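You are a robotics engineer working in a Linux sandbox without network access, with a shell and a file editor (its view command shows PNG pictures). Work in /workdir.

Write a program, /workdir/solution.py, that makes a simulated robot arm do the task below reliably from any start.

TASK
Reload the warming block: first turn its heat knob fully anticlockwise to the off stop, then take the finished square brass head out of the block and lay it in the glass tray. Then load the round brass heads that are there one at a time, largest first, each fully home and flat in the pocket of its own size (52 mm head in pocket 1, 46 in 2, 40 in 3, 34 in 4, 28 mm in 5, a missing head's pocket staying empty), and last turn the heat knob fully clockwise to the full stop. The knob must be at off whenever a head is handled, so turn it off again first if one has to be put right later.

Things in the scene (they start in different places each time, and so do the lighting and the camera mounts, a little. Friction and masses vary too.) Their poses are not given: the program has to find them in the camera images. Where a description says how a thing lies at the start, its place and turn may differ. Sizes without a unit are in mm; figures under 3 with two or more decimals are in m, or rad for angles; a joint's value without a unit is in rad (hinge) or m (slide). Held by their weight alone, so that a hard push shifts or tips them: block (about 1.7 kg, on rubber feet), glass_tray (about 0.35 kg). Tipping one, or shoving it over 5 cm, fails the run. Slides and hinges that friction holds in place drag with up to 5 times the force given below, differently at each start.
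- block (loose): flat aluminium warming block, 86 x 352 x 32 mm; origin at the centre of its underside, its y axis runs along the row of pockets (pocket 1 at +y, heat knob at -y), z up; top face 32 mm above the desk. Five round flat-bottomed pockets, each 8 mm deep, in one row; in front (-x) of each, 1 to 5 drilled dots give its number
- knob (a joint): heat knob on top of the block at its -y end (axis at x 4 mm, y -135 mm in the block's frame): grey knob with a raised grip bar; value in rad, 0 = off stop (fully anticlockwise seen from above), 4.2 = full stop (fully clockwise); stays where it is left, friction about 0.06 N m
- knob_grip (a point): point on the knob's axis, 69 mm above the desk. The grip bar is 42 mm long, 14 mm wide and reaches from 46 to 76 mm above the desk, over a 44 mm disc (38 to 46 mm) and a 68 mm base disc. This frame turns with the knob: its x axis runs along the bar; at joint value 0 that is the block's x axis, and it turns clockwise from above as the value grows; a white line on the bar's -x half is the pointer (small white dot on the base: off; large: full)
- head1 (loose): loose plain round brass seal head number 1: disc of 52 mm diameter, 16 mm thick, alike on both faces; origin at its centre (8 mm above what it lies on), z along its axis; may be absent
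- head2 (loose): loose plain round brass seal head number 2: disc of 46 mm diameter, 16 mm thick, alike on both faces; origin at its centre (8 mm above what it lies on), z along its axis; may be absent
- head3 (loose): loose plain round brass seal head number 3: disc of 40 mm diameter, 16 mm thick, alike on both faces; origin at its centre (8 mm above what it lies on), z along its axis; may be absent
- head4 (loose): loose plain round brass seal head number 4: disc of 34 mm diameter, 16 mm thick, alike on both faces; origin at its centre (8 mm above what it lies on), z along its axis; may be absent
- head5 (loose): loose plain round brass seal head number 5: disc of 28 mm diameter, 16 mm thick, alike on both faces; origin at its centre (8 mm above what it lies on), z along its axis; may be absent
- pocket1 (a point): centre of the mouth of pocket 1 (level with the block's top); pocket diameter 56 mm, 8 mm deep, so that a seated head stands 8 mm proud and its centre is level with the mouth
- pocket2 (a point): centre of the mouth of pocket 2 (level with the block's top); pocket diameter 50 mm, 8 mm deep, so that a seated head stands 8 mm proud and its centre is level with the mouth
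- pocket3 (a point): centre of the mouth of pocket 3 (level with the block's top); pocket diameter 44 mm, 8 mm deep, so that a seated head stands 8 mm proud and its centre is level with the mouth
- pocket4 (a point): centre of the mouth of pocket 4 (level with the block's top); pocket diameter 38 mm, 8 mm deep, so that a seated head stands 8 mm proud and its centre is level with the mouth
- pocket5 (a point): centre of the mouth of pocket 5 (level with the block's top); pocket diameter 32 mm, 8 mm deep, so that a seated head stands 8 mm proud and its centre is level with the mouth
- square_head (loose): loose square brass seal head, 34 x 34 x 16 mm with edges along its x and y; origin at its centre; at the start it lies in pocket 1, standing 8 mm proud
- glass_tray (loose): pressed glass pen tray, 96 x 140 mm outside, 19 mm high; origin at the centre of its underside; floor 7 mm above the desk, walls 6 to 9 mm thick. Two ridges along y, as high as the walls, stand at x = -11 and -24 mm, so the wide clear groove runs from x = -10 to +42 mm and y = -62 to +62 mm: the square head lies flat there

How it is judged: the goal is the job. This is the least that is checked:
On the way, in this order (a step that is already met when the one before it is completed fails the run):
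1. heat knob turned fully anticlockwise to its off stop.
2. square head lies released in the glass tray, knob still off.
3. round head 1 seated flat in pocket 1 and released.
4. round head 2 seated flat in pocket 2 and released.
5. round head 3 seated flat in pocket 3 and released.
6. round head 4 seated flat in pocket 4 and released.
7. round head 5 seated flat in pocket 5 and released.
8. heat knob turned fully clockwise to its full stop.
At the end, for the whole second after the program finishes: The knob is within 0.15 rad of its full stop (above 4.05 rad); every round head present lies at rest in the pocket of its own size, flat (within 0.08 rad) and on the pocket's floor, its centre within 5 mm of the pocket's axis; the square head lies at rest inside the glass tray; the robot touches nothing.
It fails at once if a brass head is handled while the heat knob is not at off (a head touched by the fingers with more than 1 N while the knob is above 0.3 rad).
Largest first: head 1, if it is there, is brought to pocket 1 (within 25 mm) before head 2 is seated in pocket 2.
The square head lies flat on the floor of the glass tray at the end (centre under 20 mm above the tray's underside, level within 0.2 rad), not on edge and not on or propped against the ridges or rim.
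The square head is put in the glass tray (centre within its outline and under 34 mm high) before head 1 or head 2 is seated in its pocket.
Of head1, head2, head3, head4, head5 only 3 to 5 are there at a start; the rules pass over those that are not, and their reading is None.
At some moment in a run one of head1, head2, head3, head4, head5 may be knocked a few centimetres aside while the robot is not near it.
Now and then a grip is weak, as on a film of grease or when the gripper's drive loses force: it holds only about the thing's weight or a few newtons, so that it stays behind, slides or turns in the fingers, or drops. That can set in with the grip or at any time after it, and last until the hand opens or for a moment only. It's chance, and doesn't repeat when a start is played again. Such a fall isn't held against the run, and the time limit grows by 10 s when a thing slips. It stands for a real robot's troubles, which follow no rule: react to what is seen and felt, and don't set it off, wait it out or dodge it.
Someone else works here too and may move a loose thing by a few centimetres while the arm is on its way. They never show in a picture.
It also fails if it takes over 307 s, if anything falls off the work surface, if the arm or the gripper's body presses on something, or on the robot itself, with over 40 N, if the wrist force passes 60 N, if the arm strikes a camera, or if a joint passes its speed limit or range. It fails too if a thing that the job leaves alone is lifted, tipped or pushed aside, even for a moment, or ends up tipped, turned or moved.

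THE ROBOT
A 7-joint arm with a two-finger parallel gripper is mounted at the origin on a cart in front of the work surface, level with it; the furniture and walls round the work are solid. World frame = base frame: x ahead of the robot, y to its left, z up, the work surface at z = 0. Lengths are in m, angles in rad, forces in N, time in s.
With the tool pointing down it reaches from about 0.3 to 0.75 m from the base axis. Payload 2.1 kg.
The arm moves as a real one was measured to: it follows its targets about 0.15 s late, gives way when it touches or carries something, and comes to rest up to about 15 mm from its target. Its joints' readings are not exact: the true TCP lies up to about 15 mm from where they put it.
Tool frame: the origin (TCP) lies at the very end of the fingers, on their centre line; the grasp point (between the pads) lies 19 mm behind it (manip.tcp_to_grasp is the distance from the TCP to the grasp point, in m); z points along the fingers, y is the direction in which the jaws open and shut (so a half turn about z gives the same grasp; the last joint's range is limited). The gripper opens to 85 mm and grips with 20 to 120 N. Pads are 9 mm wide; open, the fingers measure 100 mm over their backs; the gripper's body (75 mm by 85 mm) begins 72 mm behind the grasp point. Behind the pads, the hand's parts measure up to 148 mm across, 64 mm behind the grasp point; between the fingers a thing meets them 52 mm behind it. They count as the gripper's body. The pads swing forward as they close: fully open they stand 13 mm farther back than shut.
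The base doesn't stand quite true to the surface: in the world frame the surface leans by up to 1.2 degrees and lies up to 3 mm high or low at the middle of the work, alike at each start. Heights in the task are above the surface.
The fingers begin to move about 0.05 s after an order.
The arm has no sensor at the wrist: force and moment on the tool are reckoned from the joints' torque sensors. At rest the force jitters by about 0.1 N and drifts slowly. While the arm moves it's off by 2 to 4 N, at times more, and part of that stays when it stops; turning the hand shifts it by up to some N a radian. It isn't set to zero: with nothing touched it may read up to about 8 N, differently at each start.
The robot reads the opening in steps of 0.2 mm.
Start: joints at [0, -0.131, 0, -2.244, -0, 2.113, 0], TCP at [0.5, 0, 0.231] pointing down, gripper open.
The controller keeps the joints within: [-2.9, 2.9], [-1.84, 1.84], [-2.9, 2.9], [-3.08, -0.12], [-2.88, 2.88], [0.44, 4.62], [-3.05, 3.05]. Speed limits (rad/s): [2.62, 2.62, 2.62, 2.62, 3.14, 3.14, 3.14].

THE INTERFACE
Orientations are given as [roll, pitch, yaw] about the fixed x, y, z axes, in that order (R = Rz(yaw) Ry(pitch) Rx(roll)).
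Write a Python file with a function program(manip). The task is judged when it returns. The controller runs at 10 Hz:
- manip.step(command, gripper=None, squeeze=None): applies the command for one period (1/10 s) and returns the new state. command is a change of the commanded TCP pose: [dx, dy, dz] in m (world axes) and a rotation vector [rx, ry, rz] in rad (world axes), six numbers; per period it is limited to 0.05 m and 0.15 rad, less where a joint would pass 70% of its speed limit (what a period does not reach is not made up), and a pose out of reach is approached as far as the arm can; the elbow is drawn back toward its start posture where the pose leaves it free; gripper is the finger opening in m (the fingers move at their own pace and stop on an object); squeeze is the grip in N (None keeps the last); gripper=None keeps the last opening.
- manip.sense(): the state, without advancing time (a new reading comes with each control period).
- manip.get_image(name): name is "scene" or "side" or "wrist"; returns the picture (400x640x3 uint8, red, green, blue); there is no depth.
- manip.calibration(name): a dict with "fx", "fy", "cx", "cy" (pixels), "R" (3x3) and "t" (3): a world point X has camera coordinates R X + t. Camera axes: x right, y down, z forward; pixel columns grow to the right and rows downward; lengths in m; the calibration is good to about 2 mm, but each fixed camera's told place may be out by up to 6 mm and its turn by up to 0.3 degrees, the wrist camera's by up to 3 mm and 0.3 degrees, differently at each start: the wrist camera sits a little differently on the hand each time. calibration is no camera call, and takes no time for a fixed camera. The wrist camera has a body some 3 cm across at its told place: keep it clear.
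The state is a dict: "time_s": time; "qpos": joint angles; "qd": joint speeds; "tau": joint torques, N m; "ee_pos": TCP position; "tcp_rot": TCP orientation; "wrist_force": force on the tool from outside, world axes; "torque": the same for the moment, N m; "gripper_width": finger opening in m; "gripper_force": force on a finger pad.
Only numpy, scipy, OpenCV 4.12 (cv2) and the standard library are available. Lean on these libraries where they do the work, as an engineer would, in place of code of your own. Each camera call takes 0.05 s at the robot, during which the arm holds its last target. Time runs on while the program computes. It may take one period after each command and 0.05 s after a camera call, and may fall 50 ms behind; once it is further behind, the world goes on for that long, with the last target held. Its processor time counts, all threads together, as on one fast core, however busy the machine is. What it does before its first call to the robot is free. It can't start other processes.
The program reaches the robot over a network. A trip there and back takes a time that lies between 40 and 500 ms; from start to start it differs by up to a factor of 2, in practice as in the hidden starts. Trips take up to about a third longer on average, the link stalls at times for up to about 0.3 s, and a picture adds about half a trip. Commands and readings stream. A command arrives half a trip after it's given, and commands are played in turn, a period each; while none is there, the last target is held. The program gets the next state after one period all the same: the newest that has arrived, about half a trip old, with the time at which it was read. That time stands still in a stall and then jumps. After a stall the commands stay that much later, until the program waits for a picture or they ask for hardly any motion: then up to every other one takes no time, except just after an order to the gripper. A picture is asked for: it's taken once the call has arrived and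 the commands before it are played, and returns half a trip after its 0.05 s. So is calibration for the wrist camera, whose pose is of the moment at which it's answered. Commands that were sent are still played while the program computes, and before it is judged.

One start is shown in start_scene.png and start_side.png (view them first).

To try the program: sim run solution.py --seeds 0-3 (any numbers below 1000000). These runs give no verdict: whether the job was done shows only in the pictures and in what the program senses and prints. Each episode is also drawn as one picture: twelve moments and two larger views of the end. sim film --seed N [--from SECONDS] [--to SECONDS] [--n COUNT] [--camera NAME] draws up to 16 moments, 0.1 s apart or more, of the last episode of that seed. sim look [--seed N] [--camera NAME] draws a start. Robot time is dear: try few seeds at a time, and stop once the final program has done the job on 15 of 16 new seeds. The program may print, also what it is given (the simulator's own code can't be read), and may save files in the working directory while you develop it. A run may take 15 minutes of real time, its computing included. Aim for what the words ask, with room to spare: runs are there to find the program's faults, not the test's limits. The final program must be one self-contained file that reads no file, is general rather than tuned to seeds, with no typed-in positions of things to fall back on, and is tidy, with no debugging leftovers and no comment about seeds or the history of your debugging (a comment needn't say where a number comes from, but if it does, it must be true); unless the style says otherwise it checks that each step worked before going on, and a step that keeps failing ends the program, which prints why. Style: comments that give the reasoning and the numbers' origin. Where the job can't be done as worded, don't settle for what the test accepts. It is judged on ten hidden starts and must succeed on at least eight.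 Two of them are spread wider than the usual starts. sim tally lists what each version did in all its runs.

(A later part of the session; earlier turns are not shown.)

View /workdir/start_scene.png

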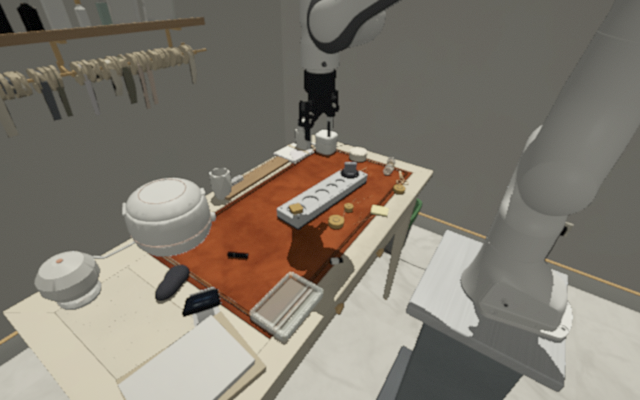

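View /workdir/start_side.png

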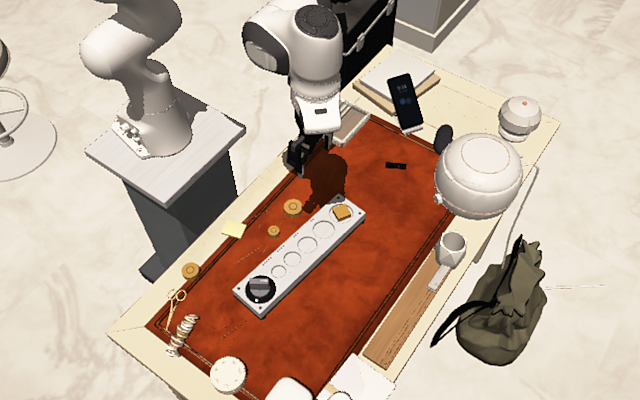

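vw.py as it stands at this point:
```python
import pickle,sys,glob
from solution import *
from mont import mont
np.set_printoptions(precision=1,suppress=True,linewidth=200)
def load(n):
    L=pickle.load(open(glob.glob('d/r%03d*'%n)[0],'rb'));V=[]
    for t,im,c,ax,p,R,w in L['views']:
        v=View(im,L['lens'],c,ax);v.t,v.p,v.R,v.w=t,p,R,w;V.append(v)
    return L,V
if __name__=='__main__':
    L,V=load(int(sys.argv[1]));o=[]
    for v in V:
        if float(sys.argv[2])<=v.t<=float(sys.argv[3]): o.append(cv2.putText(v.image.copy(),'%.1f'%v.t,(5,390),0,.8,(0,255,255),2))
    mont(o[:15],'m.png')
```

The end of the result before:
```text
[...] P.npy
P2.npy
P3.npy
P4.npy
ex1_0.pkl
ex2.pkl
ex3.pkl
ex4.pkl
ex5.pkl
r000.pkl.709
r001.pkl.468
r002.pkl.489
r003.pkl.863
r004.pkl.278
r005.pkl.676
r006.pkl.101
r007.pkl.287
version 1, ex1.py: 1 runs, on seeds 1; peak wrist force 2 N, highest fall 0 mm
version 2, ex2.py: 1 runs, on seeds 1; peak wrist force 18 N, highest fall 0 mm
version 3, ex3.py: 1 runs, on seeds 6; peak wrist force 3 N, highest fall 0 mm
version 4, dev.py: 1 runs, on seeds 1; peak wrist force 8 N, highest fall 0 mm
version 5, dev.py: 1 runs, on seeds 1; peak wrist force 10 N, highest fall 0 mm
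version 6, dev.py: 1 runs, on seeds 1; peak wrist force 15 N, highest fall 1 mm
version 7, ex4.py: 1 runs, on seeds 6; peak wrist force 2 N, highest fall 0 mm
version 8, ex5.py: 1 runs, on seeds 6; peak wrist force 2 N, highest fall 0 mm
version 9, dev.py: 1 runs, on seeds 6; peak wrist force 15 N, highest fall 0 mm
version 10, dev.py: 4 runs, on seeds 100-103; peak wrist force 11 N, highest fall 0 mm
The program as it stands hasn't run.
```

```bash
cd /workdir && sed -n 315,640p solution.py
```

```bash
cd /workdir && sed -n 640,965p solution.py
```

```bash
cd /workdir && python3 vw.py 6 120 140
```

View /workdir/m.png

```text
def brass_blobs(view, mask):
    """Pixel and pixel radius of each thick patch of brass; touching heads give one each."""
    depth = cv2.GaussianBlur(cv2.distanceTransform(mask, cv2.DIST_L2, 5), (0, 0), 1.5)
    least = 0.008 * view.scale(0.0)  # well under the smallest head's 14 mm
    v, u = np.nonzero((depth > least) & (depth == cv2.dilate(depth, np.ones((9, 9), np.uint8))))
    blobs = []
    for k in np.argsort(-depth[v, u]):
        pixel = np.array([u[k], v[k]], float)
        if all(np.linalg.norm(pixel - other) > 1.3 * size for other, size in blobs):
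            blobs.append((pixel, float(depth[v[k], u[k]]) + 1))
    return blobs[:12]


def trace_round_head(view, pixel, size, z):
    """Pixels on the engraved ring and on the top edge of a round head, or None if it is none."""
    centre = view.at_height(pixel, z)
    radius = size / view.focal[0] * ((centre - view.centre) @ view.axes[:, 2])
    # Find the ring, a thin dark line: unlike the outline, it belongs to the top face alone.
    step = radius / 30
    points = grid(centre, radius, radius, step)
    lines = cv2.morphologyEx(np.log(view.sample(points)[..., 0] + 20), cv2.MORPH_BLACKHAT, disc(7))
    lines = np.minimum(lines, 0.25)
    distance = np.hypot(*np.mgrid[-16:17, -16:17])
    score = 0.0
    for ring in np.arange(10.5, 15.0):
        kernel = np.exp(-0.5 * ((distance - ring) / 0.8) ** 2).astype(np.float32)
        _, value, _, (col, row) = cv2.minMaxLoc(cv2.matchTemplate(lines, kernel / kernel.sum(), cv2.TM_CCORR))
        if value > score:
            score, centre, radius = value, points[row + 16, col + 16], ring * step / RING_RATIO
    if score < 0.05:
        return None
    spokes = heading(np.linspace(0, 2 * np.pi, 72, endpoint=False))

    def along_spokes(reaches):
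        return view.sample(centre + spokes[:, None] * reaches[..., None])

    reaches = radius * np.linspace(0.27, 0.57, 31)
    shade = np.log(ndimage.gaussian_filter1d(along_spokes(reaches[None])[..., 0], 1.2, axis=1) + 20)
    place, depth = row_peaks(ndimage.grey_closing(shade, (1, 21)) - shade)
    reach, clear = np.interp(place, np.arange(31), reaches), depth > 0.06
    if clear.mean() < 0.65:
        return None
    ring = view.pixels(centre + spokes * reach[:, None])[clear]
    # The ring, a slightly offset ellipse, says within a few per cent where the top edge must be.
    x, y, _ = spokes.T
    shape = np.c_[x, y, np.ones(72), x * y, x * x - y * y]
    k = least_squares(lambda k: (shape @ k - reach)[clear], [0, 0, np.median(reach), 0, 0],
                      lambda k: shape[clear], loss="soft_l1", f_scale=0.005 * radius).x
    radius = k[2] / RING_RATIO
    expected = shape[:, :2] @ k[:2] + shape[:, 2:] @ k[2:] / RING_RATIO
    search = np.linspace(-1, 1, 21) * max(0.06 * radius, 2.5 / view.scale(z))
    place = first_edges(along_spokes(expected[:, None] + search))
    edge = view.pixels(centre + spokes * (expected + np.interp(place, np.arange(21), search))[:, None])
    inside = np.all((edge > 2) & (edge < np.array(view.image.shape[1::-1]) - 3), axis=1)
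    return ring, edge[inside], centre, radius


def fit_round_head(view, traced, expected_height):
    """Number and pose of a traced head, or None.

    A near small head looks like a far large one, so expected_height(point) says where the top
    should be. Sizes differ by 12 % or more, which is over 20 mm of height even at the closest look.
    """
    ring, edge, centre, radius = traced
    rays = view.rays(np.vstack([ring, edge]))
    share = np.r_[np.full(len(ring), RING_RATIO), np.ones(len(edge))]
    pixel = (centre - view.centre) @ view.axes[:, 2] / view.focal[0]

    def misfit(p):  # radial error in the head's own plane, in pixels
        top, normal = np.array([p[0], p[1], centre[2]]), np.array([p[4], -p[3], 1.0])
        hits = view.centre + rays * ((top - view.centre) @ normal / (rays @ normal))[:, None]
        # The weak pull towards level settles a tilt that a head-on view leaves open.
        return np.r_[(np.linalg.norm(hits - top, axis=1) - share * p[2]) / pixel, p[3:] / 0.3]

    p = np.array([centre[0], centre[1], radius, 0.0, 0.0])
    for scale in (1.0, 0.35):
        fit = least_squares(misfit, p, loss="cauchy", f_scale=scale, x_scale="jac", max_nfev=12)
        p = fit.x
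    on_line = np.abs(fit.fun[:-2]) < 0.9
    if on_line[:len(ring)].sum() < 42 or on_line[len(ring):].sum() < 26:  # of 72; fingers hide some
        return None
    sight = np.array([p[0], p[1], centre[2]]) - view.centre
    tops = {n: view.centre + sight * (d / 2 - EDGE_INSET) / p[2] for n, d in HEAD_DIAMETER.items()}
    errors = {n: abs(top[2] - expected_height(top)) for n, top in tops.items()}
    number = min(errors, key=errors.get)
    if errors[number] > 0.09 * (view.centre[2] - tops[number][2]):
        return None
    return number, Pose(tops[number], 0.0, tuple(p[3:]))


def fit_square_head(view, mask, pixel, expected_height):
    """Pose of the square head lying flat, from the four edges of its top face, or None."""
    outlines, _ = cv2.findContours(mask, cv2.RETR_EXTERNAL, cv2.CHAIN_APPROX_NONE)
    outline = max(outlines, key=lambda c: cv2.pointPolygonTest(c, tuple(pixel), True))[:, 0]
    z = expected_height(view.at_height(pixel, BLOCK_HEIGHT))
    middle, sides, degrees = cv2.minAreaRect(view.at_height(outline, z)[:, :2].astype(np.float32))
    if not (0.8 * SQUARE_SIDE < min(sides) and max(sides) < 1.4 * SQUARE_SIDE):
        return None
    half = SQUARE_SIDE / 2 - EDGE_INSET
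    outward = np.repeat(heading(np.arange(4) * np.pi / 2), 15, axis=0)
    along = np.cross(UP, outward) * np.tile(np.linspace(-0.7, 0.7, 15), 4)[:, None] * half
    p = np.array([*middle, z, np.radians(degrees)])
    for search in (0.007, 0.003):
        reaches = half + np.linspace(-search, search, 41)
        pose = Pose(p[:3], p[3])
        place = first_edges(view.sample(pose.to_world(along[:, None] + outward[:, None] * reaches[:, None])))
        edge = view.pixels(pose.to_world(along + outward * np.interp(place, np.arange(41), reaches)[:, None]))

        def misfit(q):
            local = Pose(q[:3], q[3]).to_local(view.at_height(edge, q[2]))
            return ((local * outward).sum(1) - half) * view.scale(q[2])

        fit = least_squares(misfit, p, loss="cauchy", f_scale=0.5, x_scale="jac", max_nfev=12)
        p = fit.x
    on_edge = (np.abs(fit.fun) < 1.0).reshape(4, -1).mean(1)
    if on_edge.mean() < 0.65 or on_edge.min() < 0.25:
        return None
    z = expected_height(p[:3])
    if abs(p[2] - z) > 0.11 * (view.centre[2] - z):
        return None
    # Its bevel makes the face look up to 5 % small, so size is a poor guide to its height.
    return Pose(view.at_height(view.pixels(p[:3]), np.clip(p[2], z - 0.004, z + 0.004)), p[3])


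def find_heads(view, expected_height, square=False, only_near=None):
    """All heads in a picture, as {number: pose}; the square one only if asked for."""
    mask, heads = view.brass(), {}
    for pixel, size in brass_blobs(view, mask):
        if only_near is not None and np.linalg.norm(pixel - view.pixels(only_near)) > size:
            continue
        traced = trace_round_head(view, pixel, size, expected_height(view.at_height(pixel, BLOCK_HEIGHT)))
        found = traced and fit_round_head(view, traced, expected_height)
        if found:
            heads.setdefault(*found)
        elif square and SQUARE not in heads:
            pose = fit_square_head(view, mask, pixel, expected_height)
            if pose:
                heads[SQUARE] = pose
    return heads


def find_tray(view, z, centre, reach, yaws):
    """(score, pose) of the best tray-sized rectangle of beaded rim within reach of a centre.

    The glass takes the colour of what lies under it, but its rim always glitters: it has fine
    texture in every direction, which is what the structure tensor's smaller eigenvalue measures.
    """
    glitter = np.sqrt(np.maximum(cv2.cornerMinEigenVal(view.rgb[..., 2].copy(), 3), 0))
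    glitter = np.clip(glitter, 3, 12)  # from above the picture's noise to a typical bead
    step = 0.002 if reach > 0.1 else 0.001
    half = reach + 0.09
    points = grid(np.r_[centre[:2], z], half, half, step)
    top = view.sample(points, cv2.GaussianBlur(glitter - 3, (0, 0), 0.8))
    cells = grid(np.zeros(3), 0.09, 0.09, step)
    best = (0.0, None)
    for yaw in yaws:
        outside = (np.abs(Pose(np.zeros(3), yaw).to_local(cells)[..., :2]) - TRAY_HALF).max(-1)
        rim = np.exp(-0.5 * ((outside + 0.002) / 0.0025) ** 2).astype(np.float32)
        # Glitter on the rim counts for a tray, glitter inside or outside it against.
        beside = (outside < 0.012) & (np.abs(outside + 0.002) > 0.008)
        match = cv2.matchTemplate(top, (rim / rim.sum() - beside / beside.sum()).astype(np.float32), cv2.TM_CCORR)
        _, score, _, (col, row) = cv2.minMaxLoc(match)
        if score > best[0]:
            best = (score, Pose(points[row + len(rim) // 2, col + len(rim) // 2], yaw))
    return best


def ridge_strengths(view, tray):
    """How plainly lengthwise lines show where the ridges belong, and in the mirrored place."""
    step = 0.0005
    shade = np.log(view.sample(grid(tray.top, 0.030, 0.040, step, tray.yaw)).mean(2) + 20)
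    lines = np.abs(np.diff(np.median(shade, axis=1)))
    band = round(0.023 / step)
    return np.percentile(lines[:band], 70), np.percentile(lines[-band:], 70)


def fingertip_corner(image, expected, side):
    """Pixel of a fingertip's inner corner, or None; side is -1 for the picture's left finger, else 1.

    The image must be dark on the fingers and bright behind them.
    """
    u0, v0 = np.rint(expected).astype(int)
    reach = 26  # the told camera pose is out by up to 4 mm here, about 10 pixels
    patch = image[v0 - reach:v0 + reach + 1, u0 - reach:u0 + reach + 1][:, ::side]
    corner = np.ones((13, 13), np.float32)
    corner[6:, 6:] = 0  # background, but for the quarter where the finger is
    _, match, _, (u, v) = cv2.minMaxLoc(cv2.matchTemplate(patch[:-5, :-5].astype(np.float32), corner, cv2.TM_CCOEFF_NORMED))
    if match < 0.75:
        return None
    u, v = u + 6, v + 6
    # The tip's inner edge runs down the picture and its front edge across it.
    across = -np.gradient(patch[v + 3:v + 8, u - 5:u + 6], axis=1)
    down = -np.gradient(patch[v - 5:v + 6, u + 5:u + 11].T, axis=1)
    du, dv = (np.median(row_peaks(rows)[0]) - 5 for rows in (across, down))
    return np.array([u0 + side * (u + du - reach), v0 + v + dv - reach])


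def clutter(view, points):
    """For a raster of points, 0 on bare leather up to 1 on what is surely a thing."""
    red, green, blue = cv2.split(cv2.GaussianBlur(view.rgb, (0, 0), 0.8) + 3)
    other = (green > 0.55 * red).astype(np.float32)
    # Bare wood and the block's top are pale and even; things are dark, brass, or full of edges.
    pale = (green > 90) & (blue > 0.62 * green)
    even = cv2.erode(pale.astype(np.uint8), disc(0.008 * view.scale(points[..., 2].mean())))
    even = cv2.dilate(even, disc(0.008 * view.scale(points[..., 2].mean()) + 4))
    return 0.3 + view.sample(points, other * np.where(even, 0.3, 1.0).astype(np.float32) - 0.3)


def clearest_yaw(view, head, size, yaws, wanted):
    """Of these hand yaws, the one that keeps the fingers best clear of the head's neighbours."""
    points = grid(head.top - UP * HEAD_THICKNESS / 2, 0.08, 0.08, 0.002)
    things = clutter(view, points)
    things[np.linalg.norm((points - head.top)[..., :2], axis=-1) < size / 2 + 0.004] = 0

    def cost(yaw):
        x, y, _ = np.abs(np.moveaxis(Pose(head.top, yaw).to_local(points), -1, 0))
        tips = (x < 0.009) & (y > size / 2) & (y < size / 2 + 0.02)  # where the fingertips come down
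        margin = (x < 0.018) & (y > size / 2) & (y < size / 2 + 0.045)  # the links above are wider
        return things[tips].mean() + 0.5 * things[margin].mean() + 0.02 * abs(yaw - wanted)

    return min(yaws, key=cost)


# -------------------------------------------------------------------------------------- motion

class Dropped(Exception):
    """The fingers have closed on nothing, or lost what they held."""


def jacobian(joints, tcp):
    """The arm's Jacobian at the TCP. The links are a Franka's, which reproduce the reported TCP."""
    links = [(0, 0.333, 0), (0, 0, -1), (0, 0.316, 1), (0.0825, 0, 1), (-0.0825, 0.384, -1), (0, 0, 1), (0.088, 0, 1)]
    axes, origin, columns = np.eye(3), np.zeros(3), []
    for (length, offset, quarter_turns), angle in zip(links, joints):
        origin = origin + length * axes[:, 0]
        axes = axes @ Rotation.from_euler("XZ", [quarter_turns * np.pi / 2, angle]).as_matrix()
        origin = origin + offset * axes[:, 2]
        columns.append(np.r_[np.cross(axes[:, 2], tcp - origin), axes[:, 2]])
    return np.array(columns).T


class Arm:
    """Moves the hand, always pointing at the desk, and takes its pictures.

    The arm is a soft spring with dry friction in its joints, and left alone it strays up to 10 mm
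    sideways on a straight descent. So the target leads by what it takes to overcome most of each
    joint's friction, and a PI loop on the reported position trims away the rest, and the sag.
    The lead follows the planned motion: fed from the error instead, it would hunt.
    """
    DOWN = Rotation.from_euler("x", np.pi)
    # Springs in the joints and near the flange, and joint friction, matched to logged moves.
    JOINT_STIFFNESS = np.diag([40.0, 30, 50, 25, 35, 25, 10])
    FLANGE_STIFFNESS = np.diag([500.0, 500, 500, 11, 11, 11])
    FLANGE_HEIGHT = 0.16
    FRICTION = 0.75 * np.array([0.4, 1.0, 0.45, 0.8, 0.8, 0.95, 0.5])  # less than all, as it varies
    FRICTION_BAND = 0.005        # planned joint travel over which the lead builds up
    LAG = 4                      # periods from a command to its reading, from ramp tests
    GAIN_I, GAIN_P = 0.13, 0.3   # stable in that model with the extra lag that follows a stall
    TRIM_LIMIT = 0.018           # the arm rests up to 15 mm from its target
    YAW_RANGE = 2.6              # either side of the arm's plane; the last joint has 3.05

    def __init__(self, manip):
        self.manip = manip
        self.lens = manip.calibration("wrist")
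        self.state = manip.sense()
        self.level = Rotation.identity()       # takes reported hand turns to turns over the desk
        self.goal, self.yaw = self.position, 0.0
        self.sent = (self.position, self.rotation)
        self.recent = deque([self.goal] * (self.LAG + 1), maxlen=self.LAG + 1)
        self.forces = deque([self.state["wrist_force"][2]] * 3, maxlen=3)
        self.trim = np.zeros(3)
        self.exact_height = True               # whether the height is trimmed too
        self.sliding = np.zeros(7)             # -1 to 1: the way each joint was last sent
        self.speed = 0.0                       # of the TCP
        self.fresh = True
        self.order = {}
        self.holding = None                    # width of what should be in the fingers
        # The camera is fixed to the hand, so one calibration call serves for the whole run.
        axes = np.array(self.lens["R"]).T
        self.camera_axes = self.rotation.inv().as_matrix() @ axes
        self.camera_place = self.rotation.inv().apply(-axes @ self.lens["t"] - self.position)

    @property
    def position(self):
        return np.array(self.state["ee_pos"])

    @property
    def rotation(self):
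        return Rotation.from_euler("xyz", self.state["tcp_rot"])

    @property
    def width(self):
        return self.state["gripper_width"]

    def correction(self, planned):
        """What to add to the goal (shift, then rotation vector), given this period's planned step."""
        # Compare with the goal that is due by now, and only along axes on which it is steady.
        due = self.recent[0]
        steady = (np.abs(self.goal - due) < 0.003) & (np.linalg.norm(self.goal - due) < 0.025)
        error = np.clip(due - self.position, -0.004, 0.004) * steady * [1, 1, self.exact_height]
        if self.fresh:  # a stalled link repeats its reading
            self.trim = np.clip(self.trim + self.GAIN_I * error, -self.TRIM_LIMIT, self.TRIM_LIMIT)
        tool, flange = (jacobian(self.state["qpos"], self.position + UP * h) for h in (0, self.FLANGE_HEIGHT))
        self.sliding = np.clip(self.sliding + np.linalg.pinv(tool) @ planned / self.FRICTION_BAND, -1, 1)
        stiffness = flange.T @ self.FLANGE_STIFFNESS @ flange + self.JOINT_STIFFNESS
        lead = tool @ np.linalg.solve(stiffness, self.FRICTION * self.sliding)
        return lead + np.r_[self.trim + self.GAIN_P * error, 0, 0, 0]

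    def tick(self, goal, yaw, yielding=False):
        """One control period towards a pose. A yielding arm doesn't fight what holds it back."""
        planned = np.r_[goal - self.goal, 0, 0, yaw - self.yaw]
        self.goal, self.yaw = np.array(goal), yaw
        self.recent.append(self.goal)
        turn = self.level.inv() * Rotation.from_euler("z", yaw) * self.DOWN
        if yielding:
            self.sliding[:] = 0
        offset = np.r_[self.trim, 0, 0, 0] if yielding else self.correction(planned)
        place, turn = self.goal + offset[:3], Rotation.from_rotvec(offset[3:]) * turn
        then, there = self.state["time_s"], self.position
        command = np.r_[place - self.sent[0], (turn * self.sent[1].inv()).as_rotvec()]
        self.state = self.manip.step(command, **self.order)
        self.sent, self.order = (place, turn), {}
        self.fresh = self.state["time_s"] > then + 0.04
        if self.fresh:
            self.speed = np.linalg.norm(self.position - there) / (self.state["time_s"] - then)
        self.forces.append(self.state["wrist_force"][2])
```

```text
        self.forces.append(self.state["wrist_force"][2])
        if self.holding and self.width < self.holding - 0.004:
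            self.holding = None
            raise Dropped

    def path(self, goal, yaw, speed):
        """Poses of a smooth straight move, one a period; the peak speed is 1.5 times the mean."""
        start, start_yaw = self.goal, self.yaw
        distance, angle = np.linalg.norm(goal - start), abs(yaw - start_yaw)
        # 1.3 rad/s of turn is under half the last joint's limit; 0.7 m/s2 keeps overshoot small.
        seconds = max(1.5 * distance / speed, 1.5 * angle / 1.3, np.sqrt(6 * distance / 0.7), np.sqrt(6 * angle / 4), 0.1)
        for u in np.linspace(0, 1, int(np.ceil(seconds * 10)) + 1)[1:]:
            u = u * u * (3 - 2 * u)
            yield start + (goal - start) * u, start_yaw + (yaw - start_yaw) * u

    def move(self, goal, yaw=None, speed=0.3):
        for pose in self.path(np.asarray(goal), self.yaw if yaw is None else yaw, speed):
            self.tick(*pose)

    def rise_to(self, z):
        if z > self.goal[2] + 0.001:
            self.move(np.r_[self.goal[:2], z])

    def travel(self, goal, yaw, clear):
        """Go up to at least the height `clear`, across, and down to the goal."""
        self.rise_to(clear)
        self.move(np.r_[goal[:2], max(goal[2], clear)], yaw)
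        if goal[2] < clear:
            self.move(goal)

    def is_within(self, tolerance):
        """Whether the hand is this near its goal; in height, which matters less, 1.5 mm more."""
        error = self.goal - self.position
        return np.hypot(*error[:2]) < tolerance and (abs(error[2]) < tolerance + 0.0015 or not self.exact_height)

    def settle(self, tolerance=0.01, periods=20):
        """Wait until the hand is nearly still, within the tolerance of its goal."""
        for count in range(periods):
            self.tick(self.goal, self.yaw)
            still = self.speed < 0.006 and np.abs(self.state["qd"]).max() < 0.07
            if count >= 2 and self.fresh and still and self.is_within(tolerance):
                break
        # Commands are increments and a clipped one is lost, which a large lasting error betrays.
        if still and (self.sent[1] * self.rotation.inv()).magnitude() > 0.1:
            self.sent = (self.sent[0], self.rotation)

    def lower(self, goal):
        """Go down to a goal and stand there; False if the fingers land on something first."""
        unloaded = np.mean(self.forces)
        poses = list(self.path(np.asarray(goal), self.yaw, 0.04))
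        for count, pose in enumerate(poses + poses[-1:] * 15):
            self.tick(*pose)
            if min(self.forces[-1], self.forces[-2]) > unloaded + 6:  # moving, it errs by up to 4 N
                self.relax()
                return False
            if count >= len(poses) + 2 and self.speed < 0.01 and self.is_within(0.0012):
                break
        return True

    def set_down(self, xy, lowest, aim_until=np.inf):
        """Creep down until what is held meets something, or the TCP is at `lowest`.

        Above the height aim_until, the descent slows while the hand is off its line.
        """
        unloaded, step = np.mean(self.forces), 0.0016
        heights = deque(maxlen=3)
        z = self.goal[2]
        while self.position[2] > lowest and z > lowest - 0.02:
            aiming = self.position[2] > aim_until
            off_line = np.linalg.norm(xy - self.position[:2])
            z -= np.interp(off_line, [0.0008, 0.0018], [0.0012, 0.0002]) if aiming else step
            self.tick(np.r_[xy, z], self.yaw)
            if self.fresh:
                heights.append(self.position[2])
            push = min(self.forces[-1], self.forces[-2]) - unloaded
            # Touching shows at once as some 7 N, the joints' friction, and the hand stops.
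            if push > 10 or (push > 5 and len(heights) == 3 and heights[0] - heights[-1] < step / 2):
                break
        self.relax()

    def relax(self):
        """Take the present height as the goal, so that the hand stops pressing."""
        for _ in range(self.LAG):
            self.tick(np.r_[self.goal[:2], self.position[2]], self.yaw, yielding=True)

    def open(self, opening):
        """Order the fingers to an opening; they move while the arm does."""
        self.holding, self.exact_height = None, True
        self.order = {"gripper": min(opening, MAX_OPENING)}

    def wait_for_fingers(self):
        widths = deque(maxlen=3)
        for count in range(25):
            self.tick(self.goal, self.yaw, yielding=True)
            if self.fresh:
                widths.append(self.width)
            if count >= 4 and len(widths) == 3 and np.ptp(widths) < 0.0005:
                return

    def release(self, opening):
        self.open(opening)
        self.wait_for_fingers()

    def grip(self, size, squeeze):
        """Close the fingers; True if they stop on something of this size."""
        self.order = {"gripper": 0.0, "squeeze": squeeze}
        self.wait_for_fingers()
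        return abs(self.width + FLEX * self.state["gripper_force"] - size) < 0.003  # half the step between the heads' sizes

    def snap(self):
        """A picture and the reported pose at which it was taken."""
        image = self.manip.get_image("wrist")
        self.state = self.manip.sense()
        return image, self.position, self.rotation

    def view(self, image, position, rotation):
        hand = (self.level * rotation).as_matrix()
        return View(image, self.lens, position + hand @ self.camera_place, hand @ self.camera_axes)

    def calibrate_camera(self, images):
        """Correct the camera's told place from where it sees the open fingertips."""
        # Red minus green, at its largest over the pictures, is high wherever leather ever showed.
        behind = np.max([image[..., 0].astype(np.float32) - image[..., 1] for image in images], axis=0)
        sides = (-1, 1)
        tips = np.array([FINGERTIP * [1, -side, 1] for side in sides])

        def predicted(place):
            return View(behind, self.lens, place, self.camera_axes).pixels(tips)

        seen = [fingertip_corner(behind, pixel, side) for pixel, side in zip(predicted(self.camera_place), sides)]
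        if all(corner is not None for corner in seen):
            place = least_squares(lambda p: (predicted(p) - seen).ravel(), self.camera_place, x_scale="jac").x
            if np.linalg.norm(place - self.camera_place) < 0.008:  # told: 3 mm, 0.3 degrees, and 2 mm
                self.camera_place = place
                return True
        return False


# ------------------------------------------------------------------------------------- the job

# Hand places from which the wrist camera covers the part of the desk that the arm can reach.
SURVEY = np.array([(0.42, -0.2, 0.33), (0.42, 0.2, 0.33), (0.62, 0.0, 0.33)])
# Hand yaw over each pocket, from the block's. A slant puts the fingers beside the neighbouring
# heads (at pocket 5, the knob) and not between them, and the camera over the longer row of dots.
PLACING_YAW = {1: 0.5, 2: 0.7, 3: 0.7, 4: -0.7, 5: -1.1}
GRIP_DEPTH = 0.007   # fingertips below a head's top: they reach the block only once it is home
HEAD_SQUEEZE = 40    # the heaviest head weighs under 3 N; the rest keeps it from turning
KNOB_SQUEEZE = 80    # across 9 mm pads that gives 0.7 N m, against at most 0.3 N m of drag
TRIES = 6            # for each head


def name(number):
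    return "the square head" if number == SQUARE else f"head {number}"


def size_of(number):
    return SQUARE_SIDE if number == SQUARE else HEAD_DIAMETER[number]


class Job:
    """What is known about the scene, and the steps of the task."""

    def __init__(self, manip):
        self.arm = Arm(manip)
        self.block = self.tray = None
        self.heads = {}      # number: pose at which it was last seen
        self.done = set()    # heads last seen in their proper places
        self.tries = Counter()

    def say(self, text):
        print(f"{self.arm.state['time_s']:5.1f} s  {text}")

    @property
    def desk(self):
        """Height of the desk as the arm reports it; it varies by some millimetres with place."""
        return self.block.top[2] - BLOCK_HEIGHT

    def top_height(self, point):
        """Where the top of a head lying at this place is to be expected."""
        if over_block(self.block, point):  # 8 mm proud in a pocket, 16 mm beside one
            return self.block.top[2] + 0.012
        if self.tray and np.all(np.abs(self.tray.to_local(point)[:2]) < TRAY_HALF):
            return self.desk + TRAY_FLOOR + HEAD_THICKNESS
        return self.desk + HEAD_THICKNESS

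    def reachable_yaws(self, point, yaws):
        return [yaw for yaw in yaws if abs(yaw - np.arctan2(point[1], point[0])) <= Arm.YAW_RANGE]

    # ---- looking

    def look(self, tolerance=0.01):
        """Stand still, take a picture, and update the block's pose; (view, block seen in it)."""
        if tolerance:
            self.arm.settle(tolerance)
        view = self.arm.view(*self.arm.snap())
        block = find_block(view, self.block.top[2], self.block)
        if block:
            self.block = block
            for number in self.done - {SQUARE}:  # seated heads go where the block goes
                self.heads[number] = Pose(pocket_mouth(block, number) + UP * POCKET_DEPTH)
        return view, block

    def go_above(self, point, height, yaw):
        """Take the empty hand to a height above the desk, passing 25 mm clear of the knob."""
        self.arm.travel(np.r_[point[:2], self.desk + height], yaw, self.desk + 0.10)

    def note_heads(self, view, square=False):
        """Find the heads in a view and remember their places; a seated one may have left its own."""
        seen = find_heads(view, self.top_height, square)
        for number, pose in seen.items():
            if number in self.done and number != SQUARE:
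                if np.linalg.norm((pose.top - pocket_mouth(self.block, number))[:2]) < 0.012:
                    continue
                self.done.discard(number)
            self.heads[number] = pose
        return seen

    def survey(self):
        """Find everything, and calibrate the camera and the hand's lean on the way."""
        arm = self.arm
        shots = [arm.snap()]
        for place in SURVEY:
            arm.move(place, 0.0)
            arm.settle()
            shots.append(arm.snap())
        blocks = (find_block(arm.view(*shot), BLOCK_HEIGHT + 0.005, tilt_doubt=0.05) for shot in shots[::-1])
        self.block = next(filter(None, blocks), None)
        if not self.block:
            raise Failure("the block is nowhere to be seen")
        arm.move(*self.overview_pose())
        arm.settle()
        shots.append(arm.snap())
        if not arm.calibrate_camera([shot[0] for shot in shots]):
            self.say("fingertips not made out: using the camera's told place")
        # The joints' errors and the base's lean add up to a few degrees; the block shows how much.
        block = find_block(arm.view(*shots[-1]), self.block.top[2], self.block, tilt_doubt=0.05) or self.block
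        arm.level = Rotation.from_rotvec([*block.tilt, 0.0]).inv()
        views = [arm.view(*shot) for shot in shots]
        self.block = find_block(views[-1], block.top[2], block) or block
        self.find_tray_among(views[1:-1])
        for view in views:
            self.note_heads(view)
        self.heads[SQUARE] = Pose(pocket_mouth(self.block, 1) + UP * POCKET_DEPTH)
        self.examine_stray_brass(views)
        numbers = sorted(set(self.heads) - {SQUARE})
        if len(numbers) < 3:
            raise Failure(f"there should be at least three round heads, but I see only {numbers}")
        self.say(f"found the block, the tray and heads {numbers}")

    def overview_pose(self):
        """From here the block fills the picture's width, above the fingers."""
        return self.block.to_world([0.02, 0.01, 0.19]), self.block.yaw

    def find_tray_among(self, views):
        yaws = np.arange(-np.pi / 2, np.pi / 2, 0.1)
        found = [(*find_tray(view, self.desk + TRAY_HEIGHT, view.centre + [0.05, 0, 0], 0.3, yaws), view) for view in views]
        score, tray, _ = max(found, key=lambda result: result[0])
        if score < TRAY_SCORE:
            raise Failure("the glass tray is nowhere to be seen")
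        self.tray = tray

    def examine_stray_brass(self, views):
        """Take a closer look at any head-sized brass in reach that isn't a known head.

        A head that was overlooked could not be loaded later without breaking the order.
        """
        examined = []
        for view in views:
            for pixel, size in brass_blobs(view, view.brass()):
                point = view.at_height(pixel, self.desk + HEAD_THICKNESS)
                explained = examined + [head.top for head in self.heads.values()]
                red, green, _ = view.sample(grid(point, 0.04, 0.04, 0.004)).reshape(-1, 3).T
                if (len(examined) < 3 and size > 0.011 * view.scale(point[2]) and np.mean(red > 2 * green) > 0.15
                        and 0.28 < np.linalg.norm(point[:2]) < 0.7 and not over_block(self.block, point, 0.02)
                        and all(np.linalg.norm((point - other)[:2]) > 0.035 for other in explained)):
                    examined.append(point)
                    self.go_above(point, 0.2, 0.0)
                    self.note_heads(self.look()[0])

    def locate(self, number, yaw):
        """Look at a head from 0.1 m above the desk, searching wider if it has gone; (view, pose)."""
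        for _ in range(2):
            self.go_above(self.heads[number].top, 0.10, yaw)
            view, _ = self.look()
            pose = self.note_heads(view, number == SQUARE).get(number)
            if pose:
                return view, pose
            self.say(f"{name(number)} is not where it was: searching")
            for place in [np.r_[self.heads[number].top[:2] + [0.02, 0], 0.26], *SURVEY]:
                self.arm.travel(place, 0.0, 0.2)
                if number in self.note_heads(self.look()[0], number == SQUARE):
                    break
        raise Failure(f"{name(number)} cannot be found lying flat")

    def look_at_block(self, local, height):
        """Look at the block from above a point of it; go back for an overview if it has moved."""
        for _ in range(3):
            aim = self.block.to_world(local)
            self.go_above(aim, height, self.block.yaw)
            view, block = self.look()
            if block and np.linalg.norm((block.to_world(local) - aim)[:2]) < 0.025:
                return view
            if not block:
                self.arm.travel(*self.overview_pose(), self.desk + 0.10)
                self.look()
        raise Failure("the block cannot be made out")

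    def look_at_tray(self):
        """Measure the tray from above its far rim, where nothing in the fingers hides it."""
        for height in (0.10, 0.10, 0.2):
            yaw = wrap(self.tray.yaw, np.pi)
            aim = self.tray.top + 0.055 * heading(yaw)
            self.go_above(aim, height, yaw)
            view, _ = self.look()
            z = self.desk + TRAY_HEIGHT
            score, tray = find_tray(view, z, self.tray.top, 0.11, yaw + np.arange(-0.6, 0.61, 0.1))
            if score < TRAY_SCORE:
                continue
            _, tray = find_tray(view, z, tray.top, 0.01, tray.yaw + np.arange(-0.08, 0.081, 0.02))
            proper, mirrored = ridge_strengths(view, tray)
            if mirrored > 1.5 * proper:  # it lies the other way round
                tray.yaw += np.pi
            moved = np.linalg.norm((tray.top - self.tray.top)[:2])
            self.tray = tray
            if moved < 0.025:
                return view
```

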